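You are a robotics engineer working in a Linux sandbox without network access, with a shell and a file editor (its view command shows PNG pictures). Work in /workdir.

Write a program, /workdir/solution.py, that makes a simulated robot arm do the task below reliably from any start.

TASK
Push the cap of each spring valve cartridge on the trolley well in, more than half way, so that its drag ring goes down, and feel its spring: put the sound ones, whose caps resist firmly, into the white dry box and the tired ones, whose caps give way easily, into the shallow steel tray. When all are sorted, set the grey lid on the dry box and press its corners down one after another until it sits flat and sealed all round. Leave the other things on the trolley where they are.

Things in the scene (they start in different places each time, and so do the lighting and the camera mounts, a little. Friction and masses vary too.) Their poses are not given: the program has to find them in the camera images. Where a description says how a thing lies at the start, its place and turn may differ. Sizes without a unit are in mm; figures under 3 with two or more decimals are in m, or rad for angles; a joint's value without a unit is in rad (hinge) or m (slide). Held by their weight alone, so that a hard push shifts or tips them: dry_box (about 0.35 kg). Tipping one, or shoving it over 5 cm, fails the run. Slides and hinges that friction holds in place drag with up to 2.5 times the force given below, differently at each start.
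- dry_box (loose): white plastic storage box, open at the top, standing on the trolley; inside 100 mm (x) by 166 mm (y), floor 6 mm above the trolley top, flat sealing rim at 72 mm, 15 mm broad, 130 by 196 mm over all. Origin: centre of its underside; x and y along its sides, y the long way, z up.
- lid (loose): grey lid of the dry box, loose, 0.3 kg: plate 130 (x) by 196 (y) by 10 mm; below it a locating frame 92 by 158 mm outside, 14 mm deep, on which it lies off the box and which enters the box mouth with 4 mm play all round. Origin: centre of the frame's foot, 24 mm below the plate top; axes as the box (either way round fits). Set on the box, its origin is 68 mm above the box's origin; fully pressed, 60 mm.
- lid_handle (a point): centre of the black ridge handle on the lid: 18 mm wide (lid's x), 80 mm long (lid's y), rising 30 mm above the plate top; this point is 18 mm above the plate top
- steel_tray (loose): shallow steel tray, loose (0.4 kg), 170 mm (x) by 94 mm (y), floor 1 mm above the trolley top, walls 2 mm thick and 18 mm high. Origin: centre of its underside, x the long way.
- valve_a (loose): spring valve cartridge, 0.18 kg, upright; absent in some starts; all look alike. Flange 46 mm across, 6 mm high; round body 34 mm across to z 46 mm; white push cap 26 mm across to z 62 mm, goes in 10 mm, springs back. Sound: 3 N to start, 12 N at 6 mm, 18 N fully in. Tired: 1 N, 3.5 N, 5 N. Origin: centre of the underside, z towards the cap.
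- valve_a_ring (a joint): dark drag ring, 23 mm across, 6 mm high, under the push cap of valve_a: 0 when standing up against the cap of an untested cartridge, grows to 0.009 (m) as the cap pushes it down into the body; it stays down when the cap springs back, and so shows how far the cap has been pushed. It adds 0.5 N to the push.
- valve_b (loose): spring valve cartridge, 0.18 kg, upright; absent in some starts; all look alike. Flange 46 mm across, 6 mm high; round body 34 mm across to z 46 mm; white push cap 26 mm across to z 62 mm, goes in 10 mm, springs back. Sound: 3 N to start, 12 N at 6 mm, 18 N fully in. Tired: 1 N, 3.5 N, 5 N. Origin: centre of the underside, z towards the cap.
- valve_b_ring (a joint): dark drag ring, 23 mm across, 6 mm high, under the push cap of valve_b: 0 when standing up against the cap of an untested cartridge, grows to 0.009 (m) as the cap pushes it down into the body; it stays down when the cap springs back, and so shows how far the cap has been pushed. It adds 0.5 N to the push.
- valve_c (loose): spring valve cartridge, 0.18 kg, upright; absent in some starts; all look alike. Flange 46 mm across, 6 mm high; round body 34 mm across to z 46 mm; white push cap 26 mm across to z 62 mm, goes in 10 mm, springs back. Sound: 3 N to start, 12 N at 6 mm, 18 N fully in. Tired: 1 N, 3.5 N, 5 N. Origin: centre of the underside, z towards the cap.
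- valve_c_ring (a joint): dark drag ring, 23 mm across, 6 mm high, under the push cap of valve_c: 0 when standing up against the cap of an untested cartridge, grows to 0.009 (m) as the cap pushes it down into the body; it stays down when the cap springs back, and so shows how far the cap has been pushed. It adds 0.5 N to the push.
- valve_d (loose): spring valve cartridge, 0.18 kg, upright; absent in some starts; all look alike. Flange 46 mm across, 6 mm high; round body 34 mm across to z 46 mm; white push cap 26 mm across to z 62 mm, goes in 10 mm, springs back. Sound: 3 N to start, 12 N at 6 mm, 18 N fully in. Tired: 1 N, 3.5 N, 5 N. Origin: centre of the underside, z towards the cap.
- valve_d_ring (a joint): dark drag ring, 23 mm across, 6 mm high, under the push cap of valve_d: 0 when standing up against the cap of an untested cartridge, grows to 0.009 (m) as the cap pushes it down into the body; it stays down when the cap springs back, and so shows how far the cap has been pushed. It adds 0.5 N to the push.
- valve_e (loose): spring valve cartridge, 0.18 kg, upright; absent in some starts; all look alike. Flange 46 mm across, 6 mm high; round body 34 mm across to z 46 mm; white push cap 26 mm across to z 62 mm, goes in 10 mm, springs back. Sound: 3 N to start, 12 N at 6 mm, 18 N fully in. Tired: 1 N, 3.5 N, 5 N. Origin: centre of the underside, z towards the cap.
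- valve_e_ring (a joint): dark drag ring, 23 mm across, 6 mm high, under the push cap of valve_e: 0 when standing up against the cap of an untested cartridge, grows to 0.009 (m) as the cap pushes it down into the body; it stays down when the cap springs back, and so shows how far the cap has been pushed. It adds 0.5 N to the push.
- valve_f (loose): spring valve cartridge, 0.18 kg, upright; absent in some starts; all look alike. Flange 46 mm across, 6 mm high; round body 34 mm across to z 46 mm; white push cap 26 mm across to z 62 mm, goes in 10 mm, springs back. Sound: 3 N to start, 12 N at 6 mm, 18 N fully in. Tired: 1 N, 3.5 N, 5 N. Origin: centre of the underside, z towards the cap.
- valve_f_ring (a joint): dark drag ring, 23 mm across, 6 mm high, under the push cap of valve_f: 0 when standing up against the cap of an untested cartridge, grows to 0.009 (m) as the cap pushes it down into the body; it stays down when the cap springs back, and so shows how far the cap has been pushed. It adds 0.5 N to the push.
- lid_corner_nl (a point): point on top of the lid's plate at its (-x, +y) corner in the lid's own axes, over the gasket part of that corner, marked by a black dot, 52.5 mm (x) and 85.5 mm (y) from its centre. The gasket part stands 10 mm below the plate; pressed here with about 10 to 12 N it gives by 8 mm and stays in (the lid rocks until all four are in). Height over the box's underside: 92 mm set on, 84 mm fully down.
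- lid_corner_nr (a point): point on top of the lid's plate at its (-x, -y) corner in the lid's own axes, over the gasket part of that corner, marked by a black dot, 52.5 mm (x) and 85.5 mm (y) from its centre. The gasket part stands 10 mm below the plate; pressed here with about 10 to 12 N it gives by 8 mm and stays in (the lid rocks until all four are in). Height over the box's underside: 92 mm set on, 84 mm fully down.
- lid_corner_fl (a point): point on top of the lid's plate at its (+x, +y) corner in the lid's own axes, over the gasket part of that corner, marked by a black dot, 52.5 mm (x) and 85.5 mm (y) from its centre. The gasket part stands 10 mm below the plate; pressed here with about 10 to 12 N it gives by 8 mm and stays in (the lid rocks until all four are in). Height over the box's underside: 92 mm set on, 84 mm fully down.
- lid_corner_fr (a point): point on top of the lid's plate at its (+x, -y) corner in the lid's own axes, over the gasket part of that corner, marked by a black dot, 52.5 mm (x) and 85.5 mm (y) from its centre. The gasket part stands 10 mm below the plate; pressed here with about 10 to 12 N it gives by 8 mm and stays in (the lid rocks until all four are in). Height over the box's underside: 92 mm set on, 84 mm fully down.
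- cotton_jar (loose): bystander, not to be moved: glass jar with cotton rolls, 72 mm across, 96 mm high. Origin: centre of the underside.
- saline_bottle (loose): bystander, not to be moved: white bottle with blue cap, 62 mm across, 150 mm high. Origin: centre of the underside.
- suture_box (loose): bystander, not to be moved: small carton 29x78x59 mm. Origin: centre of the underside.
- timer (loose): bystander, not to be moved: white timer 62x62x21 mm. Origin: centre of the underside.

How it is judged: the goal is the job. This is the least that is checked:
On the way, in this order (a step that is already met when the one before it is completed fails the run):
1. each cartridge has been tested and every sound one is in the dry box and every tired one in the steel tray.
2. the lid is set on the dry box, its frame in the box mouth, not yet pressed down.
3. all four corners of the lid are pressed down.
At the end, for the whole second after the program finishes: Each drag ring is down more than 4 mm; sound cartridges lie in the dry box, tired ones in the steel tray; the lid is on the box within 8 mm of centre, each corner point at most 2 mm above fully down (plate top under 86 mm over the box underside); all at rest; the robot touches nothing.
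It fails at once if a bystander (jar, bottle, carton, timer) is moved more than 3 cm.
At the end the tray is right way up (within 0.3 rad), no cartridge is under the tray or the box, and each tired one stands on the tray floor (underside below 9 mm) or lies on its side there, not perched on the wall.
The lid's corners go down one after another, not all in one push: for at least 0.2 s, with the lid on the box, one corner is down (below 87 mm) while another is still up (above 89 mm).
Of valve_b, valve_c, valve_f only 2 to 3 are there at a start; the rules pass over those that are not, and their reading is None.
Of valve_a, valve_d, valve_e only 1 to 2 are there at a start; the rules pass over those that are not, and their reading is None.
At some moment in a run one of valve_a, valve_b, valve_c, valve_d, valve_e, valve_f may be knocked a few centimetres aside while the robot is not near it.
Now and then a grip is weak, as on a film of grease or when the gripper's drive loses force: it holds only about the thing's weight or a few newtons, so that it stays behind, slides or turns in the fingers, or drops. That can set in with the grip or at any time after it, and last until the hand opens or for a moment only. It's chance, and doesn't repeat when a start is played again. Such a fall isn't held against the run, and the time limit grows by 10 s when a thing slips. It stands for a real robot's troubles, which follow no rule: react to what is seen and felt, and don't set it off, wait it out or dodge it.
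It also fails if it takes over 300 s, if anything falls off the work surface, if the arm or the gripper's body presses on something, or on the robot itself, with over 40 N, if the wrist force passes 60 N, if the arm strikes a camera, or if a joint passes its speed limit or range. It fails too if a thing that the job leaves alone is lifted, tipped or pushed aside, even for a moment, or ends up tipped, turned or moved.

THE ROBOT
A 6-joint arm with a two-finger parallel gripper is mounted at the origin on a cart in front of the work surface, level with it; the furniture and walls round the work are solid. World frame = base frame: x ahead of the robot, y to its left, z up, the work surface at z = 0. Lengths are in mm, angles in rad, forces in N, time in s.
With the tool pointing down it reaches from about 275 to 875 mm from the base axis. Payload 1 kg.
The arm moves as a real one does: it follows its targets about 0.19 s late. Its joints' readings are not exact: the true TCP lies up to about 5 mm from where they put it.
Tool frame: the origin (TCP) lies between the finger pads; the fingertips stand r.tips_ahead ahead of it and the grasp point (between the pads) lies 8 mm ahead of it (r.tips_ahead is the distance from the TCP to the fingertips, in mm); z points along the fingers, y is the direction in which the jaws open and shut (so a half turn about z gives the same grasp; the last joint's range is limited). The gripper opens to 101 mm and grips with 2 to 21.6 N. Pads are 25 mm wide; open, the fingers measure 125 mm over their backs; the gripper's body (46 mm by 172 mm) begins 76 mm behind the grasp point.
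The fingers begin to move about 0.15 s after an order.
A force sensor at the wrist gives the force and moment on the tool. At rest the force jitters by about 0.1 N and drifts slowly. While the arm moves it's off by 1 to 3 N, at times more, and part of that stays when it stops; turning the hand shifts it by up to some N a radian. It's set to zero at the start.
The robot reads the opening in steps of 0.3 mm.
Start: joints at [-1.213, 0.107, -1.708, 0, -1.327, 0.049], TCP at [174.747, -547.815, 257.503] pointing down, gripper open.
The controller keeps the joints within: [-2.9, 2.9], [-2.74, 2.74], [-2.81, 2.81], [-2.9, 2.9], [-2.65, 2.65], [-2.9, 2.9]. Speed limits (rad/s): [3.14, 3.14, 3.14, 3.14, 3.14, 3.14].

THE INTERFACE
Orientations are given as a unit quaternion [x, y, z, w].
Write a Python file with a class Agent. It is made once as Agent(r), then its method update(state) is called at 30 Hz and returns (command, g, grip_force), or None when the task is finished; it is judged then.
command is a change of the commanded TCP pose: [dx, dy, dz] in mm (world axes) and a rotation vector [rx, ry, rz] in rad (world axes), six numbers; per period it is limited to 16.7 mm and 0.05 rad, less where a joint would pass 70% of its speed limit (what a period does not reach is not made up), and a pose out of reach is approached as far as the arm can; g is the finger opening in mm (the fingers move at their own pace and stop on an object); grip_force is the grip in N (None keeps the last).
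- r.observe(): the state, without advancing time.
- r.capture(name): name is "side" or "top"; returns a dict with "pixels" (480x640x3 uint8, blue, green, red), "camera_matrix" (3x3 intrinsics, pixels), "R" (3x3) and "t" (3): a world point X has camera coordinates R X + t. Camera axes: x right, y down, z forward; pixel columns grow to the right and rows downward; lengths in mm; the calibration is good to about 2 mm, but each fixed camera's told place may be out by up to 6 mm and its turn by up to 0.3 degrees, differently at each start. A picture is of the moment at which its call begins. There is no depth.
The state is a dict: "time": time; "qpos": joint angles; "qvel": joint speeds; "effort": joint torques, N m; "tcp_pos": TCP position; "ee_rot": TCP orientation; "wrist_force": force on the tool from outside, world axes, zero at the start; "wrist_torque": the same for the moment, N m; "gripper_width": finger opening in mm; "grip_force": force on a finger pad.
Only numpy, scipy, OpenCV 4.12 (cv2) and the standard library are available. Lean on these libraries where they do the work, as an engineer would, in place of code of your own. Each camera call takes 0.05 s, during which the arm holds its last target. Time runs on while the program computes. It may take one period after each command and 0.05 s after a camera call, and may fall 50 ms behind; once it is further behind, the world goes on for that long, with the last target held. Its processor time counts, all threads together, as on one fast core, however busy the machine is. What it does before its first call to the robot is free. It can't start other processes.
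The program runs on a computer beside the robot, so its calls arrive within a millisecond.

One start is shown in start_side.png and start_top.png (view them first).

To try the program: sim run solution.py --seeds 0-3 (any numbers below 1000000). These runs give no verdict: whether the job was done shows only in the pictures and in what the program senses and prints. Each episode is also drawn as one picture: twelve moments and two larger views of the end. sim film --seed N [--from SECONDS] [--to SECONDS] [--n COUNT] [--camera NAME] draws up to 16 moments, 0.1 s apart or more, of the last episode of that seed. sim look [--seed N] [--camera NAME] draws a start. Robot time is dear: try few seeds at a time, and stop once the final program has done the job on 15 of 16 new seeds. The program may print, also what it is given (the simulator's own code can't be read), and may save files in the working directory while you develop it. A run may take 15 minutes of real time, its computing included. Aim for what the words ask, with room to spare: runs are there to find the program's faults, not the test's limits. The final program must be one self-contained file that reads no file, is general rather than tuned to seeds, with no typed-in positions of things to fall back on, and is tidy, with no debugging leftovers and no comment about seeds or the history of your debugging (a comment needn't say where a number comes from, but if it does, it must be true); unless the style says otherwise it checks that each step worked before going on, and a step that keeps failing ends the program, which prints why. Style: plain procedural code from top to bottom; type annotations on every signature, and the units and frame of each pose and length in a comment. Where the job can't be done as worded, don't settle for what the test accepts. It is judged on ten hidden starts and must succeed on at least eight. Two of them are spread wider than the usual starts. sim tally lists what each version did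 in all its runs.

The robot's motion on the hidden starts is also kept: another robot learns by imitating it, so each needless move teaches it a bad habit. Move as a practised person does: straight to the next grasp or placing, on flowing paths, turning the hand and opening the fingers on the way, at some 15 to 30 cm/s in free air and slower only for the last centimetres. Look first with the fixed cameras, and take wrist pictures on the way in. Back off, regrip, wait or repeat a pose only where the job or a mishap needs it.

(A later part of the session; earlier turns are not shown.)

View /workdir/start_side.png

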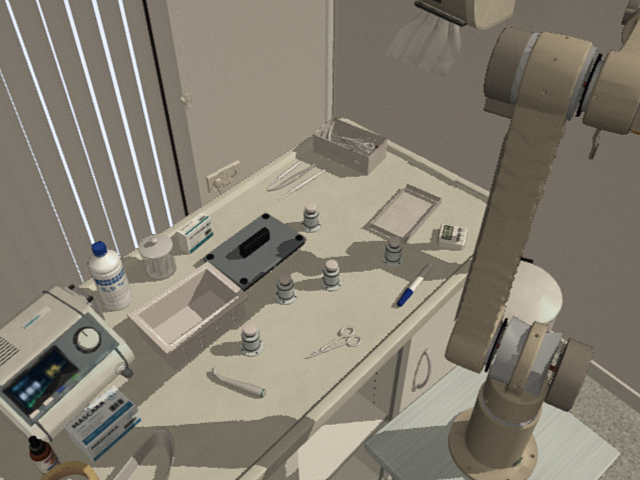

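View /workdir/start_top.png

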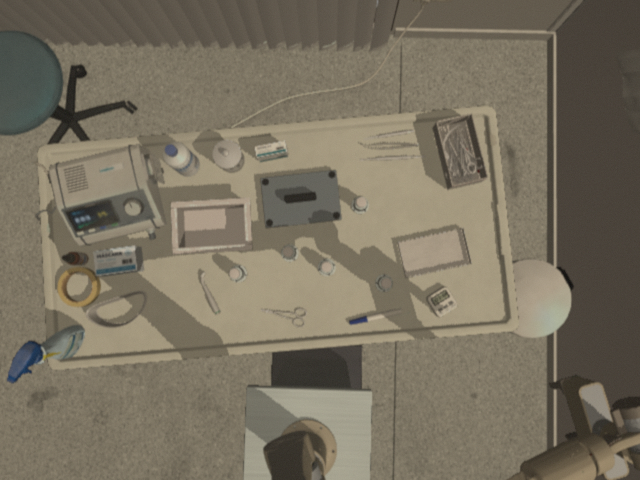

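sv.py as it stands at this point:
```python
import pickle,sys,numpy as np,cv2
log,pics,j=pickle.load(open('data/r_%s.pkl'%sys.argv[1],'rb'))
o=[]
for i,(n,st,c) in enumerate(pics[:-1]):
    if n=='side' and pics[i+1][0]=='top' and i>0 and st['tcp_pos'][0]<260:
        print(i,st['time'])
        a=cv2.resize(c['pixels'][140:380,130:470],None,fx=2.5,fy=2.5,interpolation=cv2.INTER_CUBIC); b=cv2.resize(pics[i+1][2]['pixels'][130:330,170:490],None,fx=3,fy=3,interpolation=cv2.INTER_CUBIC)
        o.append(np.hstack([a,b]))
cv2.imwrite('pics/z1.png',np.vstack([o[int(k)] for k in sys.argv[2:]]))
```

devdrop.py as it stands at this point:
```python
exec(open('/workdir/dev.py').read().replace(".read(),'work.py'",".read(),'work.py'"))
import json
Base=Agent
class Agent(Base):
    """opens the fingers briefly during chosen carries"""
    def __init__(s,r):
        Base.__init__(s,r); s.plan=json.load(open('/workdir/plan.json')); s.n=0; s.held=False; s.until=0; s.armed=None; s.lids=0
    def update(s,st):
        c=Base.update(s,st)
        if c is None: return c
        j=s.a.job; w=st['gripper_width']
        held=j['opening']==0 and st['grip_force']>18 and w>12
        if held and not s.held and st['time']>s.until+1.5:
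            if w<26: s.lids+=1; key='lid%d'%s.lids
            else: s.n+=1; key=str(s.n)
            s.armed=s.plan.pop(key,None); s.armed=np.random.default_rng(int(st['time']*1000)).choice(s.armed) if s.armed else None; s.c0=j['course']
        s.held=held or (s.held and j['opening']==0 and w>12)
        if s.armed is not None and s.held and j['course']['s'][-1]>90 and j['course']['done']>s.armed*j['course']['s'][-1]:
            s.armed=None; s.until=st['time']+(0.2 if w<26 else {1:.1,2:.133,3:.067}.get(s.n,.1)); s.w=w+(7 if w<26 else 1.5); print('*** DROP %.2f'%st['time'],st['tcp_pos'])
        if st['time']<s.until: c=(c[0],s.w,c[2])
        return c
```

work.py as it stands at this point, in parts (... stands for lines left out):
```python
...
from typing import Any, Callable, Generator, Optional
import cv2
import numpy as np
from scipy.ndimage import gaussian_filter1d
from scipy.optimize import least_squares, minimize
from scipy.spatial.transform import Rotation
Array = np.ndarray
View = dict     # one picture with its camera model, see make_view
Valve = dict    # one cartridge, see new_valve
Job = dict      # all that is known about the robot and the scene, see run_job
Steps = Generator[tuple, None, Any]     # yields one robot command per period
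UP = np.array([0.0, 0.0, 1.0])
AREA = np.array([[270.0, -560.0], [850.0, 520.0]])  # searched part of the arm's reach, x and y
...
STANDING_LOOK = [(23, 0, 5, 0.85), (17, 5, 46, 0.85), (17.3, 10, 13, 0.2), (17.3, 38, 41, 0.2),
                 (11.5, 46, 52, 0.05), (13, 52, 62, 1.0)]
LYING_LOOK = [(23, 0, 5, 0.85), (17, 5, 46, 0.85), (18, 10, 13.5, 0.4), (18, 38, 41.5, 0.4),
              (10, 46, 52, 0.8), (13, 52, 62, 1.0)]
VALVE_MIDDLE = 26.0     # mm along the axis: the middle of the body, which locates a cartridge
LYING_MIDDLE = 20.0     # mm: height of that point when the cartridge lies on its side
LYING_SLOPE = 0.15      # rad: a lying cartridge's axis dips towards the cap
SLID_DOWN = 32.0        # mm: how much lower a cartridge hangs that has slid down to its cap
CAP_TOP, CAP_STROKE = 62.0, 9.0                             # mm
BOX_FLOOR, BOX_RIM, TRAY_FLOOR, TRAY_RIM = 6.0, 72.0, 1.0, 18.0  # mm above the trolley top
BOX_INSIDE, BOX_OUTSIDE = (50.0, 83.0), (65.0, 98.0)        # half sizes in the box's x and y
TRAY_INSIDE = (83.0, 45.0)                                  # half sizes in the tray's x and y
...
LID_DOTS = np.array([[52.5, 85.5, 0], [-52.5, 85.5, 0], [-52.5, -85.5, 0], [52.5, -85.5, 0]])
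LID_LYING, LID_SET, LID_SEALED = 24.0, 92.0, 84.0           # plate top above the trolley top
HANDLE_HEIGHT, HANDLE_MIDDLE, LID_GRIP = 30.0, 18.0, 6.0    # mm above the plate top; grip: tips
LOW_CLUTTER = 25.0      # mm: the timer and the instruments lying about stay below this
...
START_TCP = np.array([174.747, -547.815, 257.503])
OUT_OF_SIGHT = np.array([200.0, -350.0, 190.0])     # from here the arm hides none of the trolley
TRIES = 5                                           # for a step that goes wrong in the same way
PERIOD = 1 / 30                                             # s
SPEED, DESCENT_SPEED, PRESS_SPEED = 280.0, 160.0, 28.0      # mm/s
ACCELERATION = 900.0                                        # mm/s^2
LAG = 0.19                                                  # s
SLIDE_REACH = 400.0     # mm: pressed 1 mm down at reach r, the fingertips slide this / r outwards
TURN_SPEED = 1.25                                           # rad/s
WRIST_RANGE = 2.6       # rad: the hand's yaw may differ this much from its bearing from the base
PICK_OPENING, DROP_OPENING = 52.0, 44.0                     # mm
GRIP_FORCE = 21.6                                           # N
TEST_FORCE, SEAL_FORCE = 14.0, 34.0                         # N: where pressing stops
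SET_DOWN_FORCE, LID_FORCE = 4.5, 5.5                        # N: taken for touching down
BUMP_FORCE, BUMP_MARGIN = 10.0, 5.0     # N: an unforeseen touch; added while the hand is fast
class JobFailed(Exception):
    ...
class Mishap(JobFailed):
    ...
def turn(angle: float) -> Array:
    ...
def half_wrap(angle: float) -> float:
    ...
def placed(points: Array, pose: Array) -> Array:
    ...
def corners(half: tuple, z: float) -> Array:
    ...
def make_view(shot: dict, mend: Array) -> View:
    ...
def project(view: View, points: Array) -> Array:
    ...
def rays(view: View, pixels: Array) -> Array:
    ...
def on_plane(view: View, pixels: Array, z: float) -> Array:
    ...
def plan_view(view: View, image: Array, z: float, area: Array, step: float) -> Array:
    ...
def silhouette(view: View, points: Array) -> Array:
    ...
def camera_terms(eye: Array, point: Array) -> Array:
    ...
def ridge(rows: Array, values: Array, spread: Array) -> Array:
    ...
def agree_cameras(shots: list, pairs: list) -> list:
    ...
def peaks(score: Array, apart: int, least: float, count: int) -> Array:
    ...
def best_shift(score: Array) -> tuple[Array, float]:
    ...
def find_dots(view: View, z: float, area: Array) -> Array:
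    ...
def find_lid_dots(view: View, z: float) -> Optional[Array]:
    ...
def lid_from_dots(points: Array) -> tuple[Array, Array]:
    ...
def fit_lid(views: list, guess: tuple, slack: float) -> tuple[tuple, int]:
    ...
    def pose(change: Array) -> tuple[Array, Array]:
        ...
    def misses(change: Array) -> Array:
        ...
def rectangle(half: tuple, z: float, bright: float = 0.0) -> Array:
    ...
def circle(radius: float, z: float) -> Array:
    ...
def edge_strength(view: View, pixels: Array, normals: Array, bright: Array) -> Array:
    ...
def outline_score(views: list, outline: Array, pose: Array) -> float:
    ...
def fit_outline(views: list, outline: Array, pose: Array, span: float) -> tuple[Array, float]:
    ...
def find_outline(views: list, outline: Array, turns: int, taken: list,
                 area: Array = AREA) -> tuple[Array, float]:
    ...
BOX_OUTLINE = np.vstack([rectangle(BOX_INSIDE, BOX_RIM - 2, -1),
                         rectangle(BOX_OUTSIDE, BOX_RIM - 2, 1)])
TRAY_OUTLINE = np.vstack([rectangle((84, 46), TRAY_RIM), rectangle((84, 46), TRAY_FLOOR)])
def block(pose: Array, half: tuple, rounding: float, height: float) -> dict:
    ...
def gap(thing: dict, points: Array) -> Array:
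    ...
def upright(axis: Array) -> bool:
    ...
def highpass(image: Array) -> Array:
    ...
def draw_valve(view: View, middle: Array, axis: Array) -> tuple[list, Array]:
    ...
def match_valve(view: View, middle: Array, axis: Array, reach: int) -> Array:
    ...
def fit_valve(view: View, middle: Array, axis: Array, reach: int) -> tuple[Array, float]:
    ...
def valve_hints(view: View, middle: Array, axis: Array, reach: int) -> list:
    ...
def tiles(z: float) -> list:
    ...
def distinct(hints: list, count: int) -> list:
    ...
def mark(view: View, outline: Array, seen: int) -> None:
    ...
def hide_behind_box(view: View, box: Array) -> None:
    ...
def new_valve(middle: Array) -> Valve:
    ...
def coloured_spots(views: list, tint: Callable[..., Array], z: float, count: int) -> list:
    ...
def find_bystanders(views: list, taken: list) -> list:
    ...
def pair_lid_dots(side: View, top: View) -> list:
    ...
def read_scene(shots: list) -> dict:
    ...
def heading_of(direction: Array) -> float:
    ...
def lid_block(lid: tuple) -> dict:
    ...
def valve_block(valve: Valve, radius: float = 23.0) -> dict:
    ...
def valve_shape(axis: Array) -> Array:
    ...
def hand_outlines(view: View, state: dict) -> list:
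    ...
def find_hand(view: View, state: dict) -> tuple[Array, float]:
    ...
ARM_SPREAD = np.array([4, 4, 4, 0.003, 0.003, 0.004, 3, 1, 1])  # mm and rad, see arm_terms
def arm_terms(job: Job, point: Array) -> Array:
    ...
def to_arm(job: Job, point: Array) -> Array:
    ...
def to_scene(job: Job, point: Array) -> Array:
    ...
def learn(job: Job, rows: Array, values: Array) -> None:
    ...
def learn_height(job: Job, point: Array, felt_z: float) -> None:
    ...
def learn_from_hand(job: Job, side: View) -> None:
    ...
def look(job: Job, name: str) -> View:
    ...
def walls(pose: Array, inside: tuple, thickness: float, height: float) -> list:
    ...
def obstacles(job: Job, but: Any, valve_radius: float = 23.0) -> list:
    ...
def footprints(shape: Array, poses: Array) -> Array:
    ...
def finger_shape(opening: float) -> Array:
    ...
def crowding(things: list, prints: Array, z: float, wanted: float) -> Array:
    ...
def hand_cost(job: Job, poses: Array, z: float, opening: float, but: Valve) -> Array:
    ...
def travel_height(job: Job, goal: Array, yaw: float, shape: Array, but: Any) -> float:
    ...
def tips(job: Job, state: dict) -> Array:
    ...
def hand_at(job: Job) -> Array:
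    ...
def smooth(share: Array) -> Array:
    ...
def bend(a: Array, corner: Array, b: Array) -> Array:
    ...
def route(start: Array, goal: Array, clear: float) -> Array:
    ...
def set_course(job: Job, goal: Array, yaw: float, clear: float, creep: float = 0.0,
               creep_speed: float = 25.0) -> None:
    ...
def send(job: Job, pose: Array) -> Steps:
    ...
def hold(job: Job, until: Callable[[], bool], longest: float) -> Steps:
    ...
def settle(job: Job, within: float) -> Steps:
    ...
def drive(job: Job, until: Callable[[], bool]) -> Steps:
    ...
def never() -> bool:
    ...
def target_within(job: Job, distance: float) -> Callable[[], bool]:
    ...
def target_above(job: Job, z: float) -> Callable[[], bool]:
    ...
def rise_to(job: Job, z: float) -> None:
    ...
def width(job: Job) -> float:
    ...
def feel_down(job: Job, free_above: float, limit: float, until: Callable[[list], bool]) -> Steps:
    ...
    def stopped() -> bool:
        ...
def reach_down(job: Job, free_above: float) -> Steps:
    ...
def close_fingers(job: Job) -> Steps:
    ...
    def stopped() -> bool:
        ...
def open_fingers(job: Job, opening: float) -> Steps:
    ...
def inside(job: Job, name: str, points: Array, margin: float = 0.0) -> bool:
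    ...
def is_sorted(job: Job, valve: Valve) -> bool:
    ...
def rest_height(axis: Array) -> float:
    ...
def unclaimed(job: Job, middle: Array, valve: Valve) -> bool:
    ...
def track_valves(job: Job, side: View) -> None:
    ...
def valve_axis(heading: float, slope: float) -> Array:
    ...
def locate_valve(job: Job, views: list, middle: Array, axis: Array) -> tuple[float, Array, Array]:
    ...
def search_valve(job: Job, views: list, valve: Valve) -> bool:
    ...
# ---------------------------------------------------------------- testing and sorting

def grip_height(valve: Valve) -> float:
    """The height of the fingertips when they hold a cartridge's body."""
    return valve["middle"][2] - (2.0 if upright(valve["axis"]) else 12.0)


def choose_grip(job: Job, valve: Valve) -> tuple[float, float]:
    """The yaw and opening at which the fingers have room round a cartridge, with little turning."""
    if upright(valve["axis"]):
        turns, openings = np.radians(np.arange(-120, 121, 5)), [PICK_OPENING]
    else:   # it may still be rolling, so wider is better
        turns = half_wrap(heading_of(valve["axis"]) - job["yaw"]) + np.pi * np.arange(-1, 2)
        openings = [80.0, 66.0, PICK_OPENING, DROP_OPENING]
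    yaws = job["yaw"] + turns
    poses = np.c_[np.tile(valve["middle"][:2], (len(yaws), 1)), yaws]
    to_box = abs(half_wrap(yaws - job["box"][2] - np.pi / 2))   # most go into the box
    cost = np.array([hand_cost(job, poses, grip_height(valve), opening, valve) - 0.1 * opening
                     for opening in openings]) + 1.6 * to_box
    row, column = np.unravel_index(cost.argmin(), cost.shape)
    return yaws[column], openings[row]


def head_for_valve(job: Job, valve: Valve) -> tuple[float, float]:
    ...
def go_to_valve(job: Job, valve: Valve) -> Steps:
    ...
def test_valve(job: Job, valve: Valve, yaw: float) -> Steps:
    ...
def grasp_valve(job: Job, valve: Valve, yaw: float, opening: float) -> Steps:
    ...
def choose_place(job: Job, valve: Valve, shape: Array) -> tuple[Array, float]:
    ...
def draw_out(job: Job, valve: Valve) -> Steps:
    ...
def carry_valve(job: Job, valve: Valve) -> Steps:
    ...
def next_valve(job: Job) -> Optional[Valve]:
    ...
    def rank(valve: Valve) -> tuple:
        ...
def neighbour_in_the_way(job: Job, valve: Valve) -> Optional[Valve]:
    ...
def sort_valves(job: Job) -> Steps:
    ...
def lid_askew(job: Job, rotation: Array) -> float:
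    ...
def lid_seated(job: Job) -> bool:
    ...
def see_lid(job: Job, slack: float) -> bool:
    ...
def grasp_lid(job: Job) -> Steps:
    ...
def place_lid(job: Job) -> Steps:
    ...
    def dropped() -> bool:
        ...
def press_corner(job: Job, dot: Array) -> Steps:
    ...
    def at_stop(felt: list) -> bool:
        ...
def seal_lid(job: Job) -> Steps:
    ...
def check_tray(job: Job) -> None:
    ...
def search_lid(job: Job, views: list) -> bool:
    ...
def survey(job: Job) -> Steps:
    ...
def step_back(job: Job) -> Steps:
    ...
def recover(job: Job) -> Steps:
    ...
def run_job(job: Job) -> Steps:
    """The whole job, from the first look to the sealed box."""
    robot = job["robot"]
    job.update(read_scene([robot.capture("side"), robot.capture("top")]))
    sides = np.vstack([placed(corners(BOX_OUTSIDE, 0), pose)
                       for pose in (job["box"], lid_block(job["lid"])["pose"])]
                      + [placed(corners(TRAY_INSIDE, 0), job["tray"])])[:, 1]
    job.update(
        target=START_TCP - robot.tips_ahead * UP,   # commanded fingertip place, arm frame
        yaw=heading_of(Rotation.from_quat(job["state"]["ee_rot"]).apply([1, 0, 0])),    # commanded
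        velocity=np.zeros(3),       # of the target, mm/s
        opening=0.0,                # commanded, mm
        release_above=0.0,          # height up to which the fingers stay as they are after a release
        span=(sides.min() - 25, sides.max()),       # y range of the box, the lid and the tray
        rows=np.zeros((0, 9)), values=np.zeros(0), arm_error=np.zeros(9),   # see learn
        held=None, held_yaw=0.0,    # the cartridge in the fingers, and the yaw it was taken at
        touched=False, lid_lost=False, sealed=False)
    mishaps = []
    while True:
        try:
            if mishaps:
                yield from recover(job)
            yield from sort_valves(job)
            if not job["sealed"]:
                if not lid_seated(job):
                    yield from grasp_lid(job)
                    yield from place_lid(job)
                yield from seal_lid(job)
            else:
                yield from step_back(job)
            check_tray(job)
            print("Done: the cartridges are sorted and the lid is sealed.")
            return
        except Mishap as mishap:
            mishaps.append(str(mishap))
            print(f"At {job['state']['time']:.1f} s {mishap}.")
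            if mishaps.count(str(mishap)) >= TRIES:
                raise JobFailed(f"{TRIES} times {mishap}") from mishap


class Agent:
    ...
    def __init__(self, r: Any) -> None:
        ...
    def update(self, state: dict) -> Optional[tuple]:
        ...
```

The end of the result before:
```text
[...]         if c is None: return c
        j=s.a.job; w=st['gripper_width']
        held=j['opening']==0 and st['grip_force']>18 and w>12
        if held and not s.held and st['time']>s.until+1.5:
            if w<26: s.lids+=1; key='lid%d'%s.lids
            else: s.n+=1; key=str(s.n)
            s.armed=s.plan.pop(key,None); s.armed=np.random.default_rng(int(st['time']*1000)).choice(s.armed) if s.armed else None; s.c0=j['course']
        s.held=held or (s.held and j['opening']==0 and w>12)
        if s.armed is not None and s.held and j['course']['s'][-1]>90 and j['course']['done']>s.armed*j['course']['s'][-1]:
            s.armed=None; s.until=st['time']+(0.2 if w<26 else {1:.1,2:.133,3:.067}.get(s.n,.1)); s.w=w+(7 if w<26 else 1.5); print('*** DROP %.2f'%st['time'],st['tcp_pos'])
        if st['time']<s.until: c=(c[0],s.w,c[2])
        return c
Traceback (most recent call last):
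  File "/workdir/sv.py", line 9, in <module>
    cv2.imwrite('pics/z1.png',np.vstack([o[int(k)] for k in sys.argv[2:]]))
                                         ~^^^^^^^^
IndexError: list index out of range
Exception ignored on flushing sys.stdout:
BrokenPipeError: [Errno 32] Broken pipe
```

```bash
cd /workdir && python3 sv.py f3c48 1; sed -n 1098,1220p work.py
```

View /workdir/pics/z1.png

```text
4 8.75
12 26.1167
    expected, side = valve["middle"], look(job, "side")
    learn_from_hand(job, side)
    track_valves(job, side)     # if the arm hides it, the fingers will tell
    if np.linalg.norm(valve["middle"] - expected) > 8:
        yaw, opening = head_for_valve(job, valve)
        yield from drive(job, target_within(job, 3))
    return yaw, opening


def test_valve(job: Job, valve: Valve, yaw: float) -> Steps:
    """Push the cap in with the closed fingertips and tell from its force whether it is sound."""
    cap = valve["middle"] + (CAP_TOP - VALVE_MIDDLE) * UP
    doubt = 3.0 if job["touched"] else 7.0  # mm: how far off the arm's height may be
    set_course(job, cap - 40 * UP, yaw, cap[2] + 10, 40 + doubt, PRESS_SPEED)
    felt = yield from feel_down(job, cap[2] + doubt - 1, TEST_FORCE,
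                                lambda felt: hand_at(job)[2] < cap[2] - CAP_STROKE - doubt - 1)
    end, force = felt[-1]
    # Over the last mm a sound spring pushes back with some 10 N. A tired one gives some 4 N
    # and then meets its stop.
    last = felt[(felt[:, 0] > end + 1.2) & (felt[:, 0] < end + 3.5), 1]
    earlier = felt[(felt[:, 0] > end + 3.5) & (felt[:, 0] < end + 6), 1]
    if force < TEST_FORCE or min(len(last), len(earlier)) == 0 or earlier.mean() < 1.2:
        valve["lost"] = True
        raise Mishap("no spring was felt under the fingertips")
    valve["sound"] = bool(last.mean() > 8)
    depth = (force - 4) / 1.5 if valve["sound"] else CAP_STROKE
    print('   TEST',valve['sound'],'%.1f %.1f %.1f'%(last.mean(),earlier.mean(),depth))#DBG
    learn_height(job, cap, end + depth)
    job["touched"] = True
    rise_to(job, cap[2] + 6)
    yield from drive(job, never)
    # Fingers that open while they touch the cap drag the cartridge along.
    yield from hold(job, lambda: hand_at(job)[2] > cap[2] - 2, 0.6)


def grasp_valve(job: Job, valve: Valve, yaw: float, opening: float) -> Steps:
    """Lower the open fingers round a cartridge's body and close them."""
    top = valve_block(valve)["height"]
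    job["opening"], valve["lost"] = opening, True   # lost until it has been put down
    yield from hold(job, lambda: width(job) > 10, 1.0)
    set_course(job, np.r_[valve["middle"][:2], grip_height(valve)], yaw, top + 6, 3, 40)
    yield from reach_down(job, top + 8)
    yield from close_fingers(job)
    if not 30 < width(job) < 49:
        raise Mishap("the fingers missed a cartridge")
    job["held"], job["held_yaw"] = valve, yaw


def choose_place(job: Job, valve: Valve, shape: Array) -> tuple[Array, float]:
    """Where the fingertips put the held cartridge down, and their yaw there."""
    if valve["sound"]:
        pose, floor, wanted = job["box"], BOX_FLOOR, 7.0
        spots = np.array([(x, y, 0) for x in np.linspace(-24, 24, 7) for y in np.linspace(-53, 53, 13)])
        across, along = abs(spots[:, :2]).T
        turns = half_wrap(pose[2] + np.pi / 2 - job["yaw"]) + np.radians(np.arange(-90, 91, 30))
        turn_costs = 2 * abs(half_wrap(job["yaw"] + turns - pose[2] - np.pi / 2))
    else:
        pose, floor, wanted = job["tray"], TRAY_FLOOR, 15.0
        spots = np.array([(x, y, 0) for x in np.linspace(-42, 42, 7) for y in (-7, 0, 7)])
        along, across = abs(spots[:, :2]).T
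        turns = np.radians(np.arange(-105, 106, 15))
        turn_costs = np.zeros(len(turns))
    spots = placed(spots, pose)
    # The ends are filled first, which leaves room for the next.
    spot_costs = 0.05 * (across - along) + 0.003 * np.linalg.norm(spots - job["target"], axis=1)
    poses = np.array([[x, y, job["yaw"] + angle] for x, y, _ in spots for angle in turns])
    z = floor + rest_height(valve["axis"]) - (valve["middle"][2] - grip_height(valve))
    cost = (np.add.outer(spot_costs, turn_costs).ravel()
            + crowding(obstacles(job, valve), footprints(shape, poses), 0, wanted)
            + hand_cost(job, poses, z, DROP_OPENING, valve))
    best = poses[cost.argmin()]
    print('      place',(best[:2]-pose[:2])@turn(pose[2])[:2,:2],'%.2f %.2f cost %.1f'%(best[2]-job['yaw'],half_wrap(best[2]-pose[2]-np.pi/2),cost.min()))#DBG
    return np.r_[best[:2], z], best[2]


def draw_out(job: Job, valve: Valve) -> Steps:
    """Slide the held cartridge out from under the box's rim or the lid's plate, if it is there."""
    for eave in (block(job["box"], BOX_OUTSIDE, 0, BOX_RIM), lid_block(job["lid"])):
        middle = valve["middle"]
        lack = 5 - gap(eave, middle + valve_shape(valve["axis"])).min()
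        if lack > 0 and gap(eave, middle) > 0:
            away = gap(eave, middle + np.eye(3)) - gap(eave, middle)
            valve["middle"] = middle + away * (lack + 3)
            print('   DRAW OUT',away*(lack+3))#DBG
            set_course(job, np.r_[valve["middle"][:2], grip_height(valve) + 3], job["yaw"], 0, 99, 70)
            yield from drive(job, never)


def carry_valve(job: Job, valve: Valve) -> Steps:
    """Carry the held cartridge to its container, set it down by feel and let go."""
    axis = turn(-job["held_yaw"]) @ valve["axis"]   # in the hand's x and y
    shape = valve_shape(axis)[:, :2]
    goal, yaw = choose_place(job, valve, shape)
    middle_above_tips = valve["middle"][2] - grip_height(valve)
    hang = rest_height(axis) - middle_above_tips    # of its underside below the fingertips
    # When the opening shrinks it has slid down: it hangs lower, by its cap, or it has fallen.
    for slid, least in ((0.0, 30.0), (SLID_DOWN, 20.0)):
        clear = travel_height(job, goal, yaw, np.vstack([shape, finger_shape(34)]), valve)
        set_course(job, goal - 6 * UP, yaw, clear + hang + slid + 5, 14 + slid, 35 + slid / 2)
        yield from drive(job, lambda: width(job) < least or target_within(job, 3)())
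        if width(job) >= least:
            felt = yield from feel_down(job, goal[2] + 6 + slid, SET_DOWN_FORCE,
                                        lambda felt: width(job) < least)
        if width(job) >= least:
            break
        print('   SLIP %.2f'%job['state']['time'],hand_at(job),width(job),job['state']['grip_force'])#DBG
        if slid or np.linalg.norm(hand_at(job) - valve["middle"]) < 45:
            valve["middle"], job["held"] = np.r_[hand_at(job)[:2], valve["middle"][2]], None
            raise Mishap("a cartridge slipped in the fingers")
    early = felt[-1, 0] - to_arm(job, goal)[2]
    print('      early %.1f'%early)#DBG
    if early > (SLID_DOWN + 5 if upright(axis) else 15):
        raise Mishap("something is in the way where a cartridge is to go")
    valve.update(middle=goal + middle_above_tips * UP, axis=turn(yaw) @ axis)
    job["release_above"], job["opening"] = valve_block(valve)["height"] + 3, DROP_OPENING
    yield from send(job, np.r_[job["target"], job["yaw"]])
    track_valves(job, look(job, "side"))    # while the fingers get going
    yield from open_fingers(job, DROP_OPENING)
    job["held"] = None
    if felt[-1, 1] < SET_DOWN_FORCE or (early > 7 and not valve["sound"]):
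        raise Mishap("a cartridge did not touch down where it should")
    valve["lost"] = False
```

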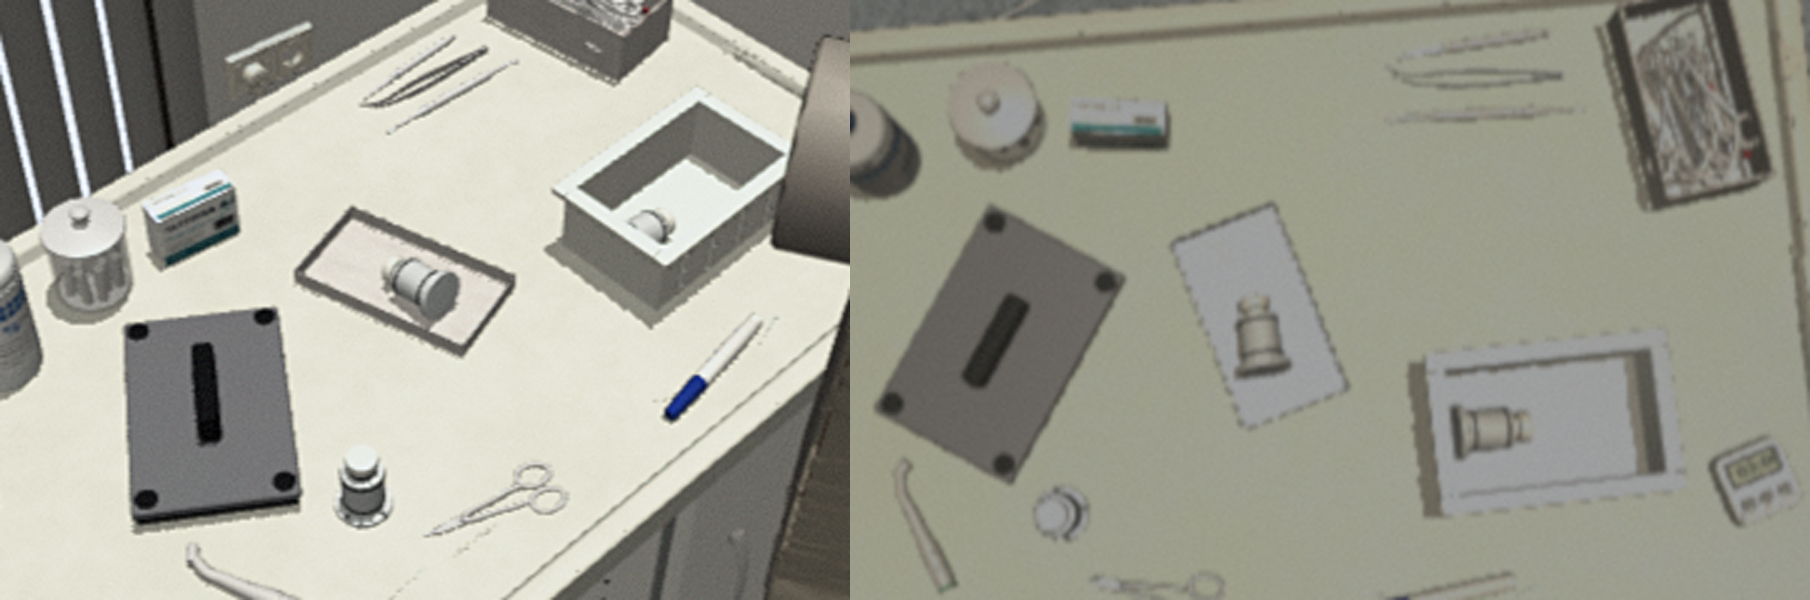

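```bash
cd /workdir && cp work.py work_b4.py && cat > e.py <<'EOF'
exec(open('ed.py').read())
rep('''def choose_grip(job: Job, valve: Valve) -> tuple[float, float]:''','''def meets_tray_wall(job: Job, poses: Array, opening: float) -> Array:
    """For each flat pose of the hand, whether a closing fingertip would cross a wall of the tray."""
    swept = np.array([(x, side * y) for x in (-12.5, 0, 12.5) for side in (1, -1)
                      for y in np.linspace(17, opening / 2 + 8, 9)])
    return crowding(walls(job["tray"], TRAY_INSIDE, 2, TRAY_RIM), footprints(swept, poses), 0, 1.5) > 0


def choose_grip(job: Job, valve: Valve) -> tuple[float, float]:''')
rep('''                     for opening in openings]) + 1.6 * to_box
''','''                     for opening in openings]) + 1.6 * to_box
    if grip_height(valve) < TRAY_RIM:
        cost += [10 * meets_tray_wall(job, poses, opening) for opening in openings]
''')
rep('''    top = valve_block(valve)["height"]
    job["opening"], valve["lost"] = opening, True ''','''    top, z = valve_block(valve)["height"], grip_height(valve)
    if z < TRAY_RIM and meets_tray_wall(job, np.array([[*valve["middle"][:2], yaw]]), opening)[0]:
        z = TRAY_RIM + 1.5
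    job["opening"], valve["lost"] = opening, True ''')
rep('''np.r_[valve["middle"][:2], grip_height(valve)], yaw, top + 6''','''np.r_[valve["middle"][:2], z], yaw, top + 6''')
rep('''    job["held"], job["held_yaw"] = valve, yaw
''','''    job.update(held=valve, held_yaw=yaw, held_below=valve["middle"][2] - z)
''')
rep('''rest_height(valve["axis"]) - (valve["middle"][2] - grip_height(valve))''','''rest_height(valve["axis"]) - job["held_below"]''')
rep('''np.r_[valve["middle"][:2], grip_height(valve) + 3], job["yaw"]''','''valve["middle"] + (3 - job["held_below"]) * UP, job["yaw"]''')
rep('''    middle_above_tips = valve["middle"][2] - grip_height(valve)
    hang = rest_height(axis) - middle_above_tips ''','''    hang = rest_height(axis) - job["held_below"] ''')
rep('goal + middle_above_tips * UP','goal + job["held_below"] * UP')
rep('''was taken at
''','''was taken at
        held_below=0.0,             # how far the fingertips are below its middle, mm
''')
save()
EOF
python3 e.py && cat plan.json && sim run devdrop.py --seeds 116 2>&1 | grep -v '^ *v ' > out.txt; grep -v -e felt -e ' hand \[' -e learn -e cand out.txt
```

```text
{"1":[0.3],"2":[0.3],"3":[0.3],"4":[0.3],"lid1":[0.55]}
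seed 116: ran (60.79 s, 1.57 s of it while the program computed)
  peaks (forces smoothed over 0.04 s; joint_speed as a share of its limit): {'wrist_N': 54.12, 'joint_speed': 0.43}
  printed:
    box 0.5381945731747105 tray 0.6550682876015405
       TEST True 10.8 7.3 6.9
          closed 5.68 33.528000000000006 21.602027714252472
          place [ 0. 53.] 0.00 0.00 cost -2.2
    *** DROP 6.22 [420.16 -65.38 103.57]
       WEAK 6.45 0.0
       SLIP 6.55 [ 433.68 -100.81  130.17] 28.194 0.0
       SLIP 6.62 [ 439.99 -116.19  132.01] 19.558 0.0
    At 6.6 s a cartridge slipped in the fingers.
          track 7.0 45 [ 439.99 -116.19   26.  ] True 0.40 [ 428.31 -176.38   26.  ] 
          search lid 8 (array([536.43, 203.48,  23.95]), array([-0.,  0.,  1.]))
          moved? box [ 0.01  0.11 -0.  ] 0.5289711007619388 0.5293260109729436
          moved? tray [-2.51 -1.13  0.  ] 0.6569638814440557 0.6511886915334537
          track 8.7 45 [ 439.99 -116.19   26.  ] True 0.40 [ 428.31 -176.38   26.  ] 
          recheck [493.34  82.57  26.  ] [493.11  82.69  26.  ] 0.8238482177257538
          recheck [396.83 149.63  26.  ] [396.74 150.06  26.  ] 0.8097825050354004
          recheck [ 439.99 -116.19   26.  ] [ 450.75 -104.9    26.  ] -0.4370717003319937
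          closed 12.19 33.782 21.461086571216583
          place [-0.   44.17] 1.56 0.00 cost 0.6
    *** DROP 12.76 [367.25 -88.31  94.74]
       WEAK 12.93 1.8670676462352276
       WEAK 12.99 0.0
       SLIP 13.12 [ 388.44 -114.79  115.33] 28.448 0.0
       SLIP 13.19 [ 393.33 -120.39  116.36] 19.812 0.0
    At 13.2 s a cartridge slipped in the fingers.
          track 13.6 45 [ 393.33 -120.39   20.  ] True 0.80 [ 378.03 -118.05   20.  ] MOVED
    At 14.6 s the open fingers ran into something.
          closed 16.56 33.528000000000006 21.59853368997574
          place [-0.   44.17] 1.56 0.00 cost 0.5
    *** DROP 17.09 [ 380.42 -118.62   86.9 ]
       WEAK 17.32 0.0
       SLIP 17.43 [ 395.59 -133.99  110.49] 28.194 0.0
       SLIP 17.49 [ 399.62 -138.18  111.84] 19.558 0.0
    At 17.5 s a cartridge slipped in the fingers.
          track 17.9 45 [ 399.62 -138.18   20.  ] True 0.77 [ 381.68 -139.08   20.  ] MOVED
    At 18.9 s the open fingers ran into something.
    *** DROP 20.86 [ 386.9  -141.45   30.37]
          closed 20.93 33.528000000000006 21.578077375888824
       DRAW OUT [-6.21  6.01  0.  ]
       WEAK 21.09 0.2729844208806753
          place [-0.   44.17] 1.56 0.00 cost 0.5
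          early 0.5
       TEST True 11.0 7.9 7.2
          closed 28.12 33.528000000000006 21.601219475269318
          place [ -0. -53.] 0.00 0.00 cost -1.5
          early 0.6
       TEST False 4.9 3.9 9.0
          closed 36.02 33.528000000000006 21.599836349487305
          place [-42.   0.] 0.00 -0.27 cost -1.4
          early 1.8
          closed 40.52 18.034 21.5655255317688
    *** DROP 41.83 [520.51  49.57 165.73]
       WEAK 42.16 0.0
       SLIP lid 42.36 [500.16 -99.72 146.95] 9.652 0.0
    At 42.4 s the lid slipped out of the fingers.
       LID 0 [116.3 440.3] -0.965 [23.9 23.9 24.  24. ]
          search lid 8 (array([481.45, -30.25,  56.18]), array([-0.39, -0.34,  0.86]))
          moved? box [ 0.12 -0.05  0.  ] 0.5711485209417289 0.5714555137596218
          moved? tray [ 184.69 -342.08   -0.16] 0.43502285290259746 0.5305581904650993
          recheck [ 488.04 -300.09   32.  ] [ 487.34 -299.55   32.  ] 0.7442471981048584
          recheck [ 474.15 -199.29   26.  ] [ 474.83 -200.24   26.  ] 0.8247078657150269
          closed 47.54 22.352 21.489096080883314
       HELD 7 [  0.5   1.1 -13. ] [-0.5 14. ] 0.059
       LID 7 [1.  0.3] 0.005 [91.7 91.6 91.6 91.7]
       CORNER 0.6 21.6
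       CORNER 0.5 15.2
       CORNER 0.6 18.6
       CORNER -0.6 15.0
       LID 6 [1.3 0.7] 0.009 [83.9 84.9 84.2 83.2]
          track 59.4 45 [529.91 -27.35  27.  ] False 0.79 [546.37 -44.87  27.  ] MOVED
    Done: the cartridges are sorted and the lid is sealed.
    LOG f3c48
seed 116 drawn, picture: /workdir/pics/film_62_116.png
1 run
```

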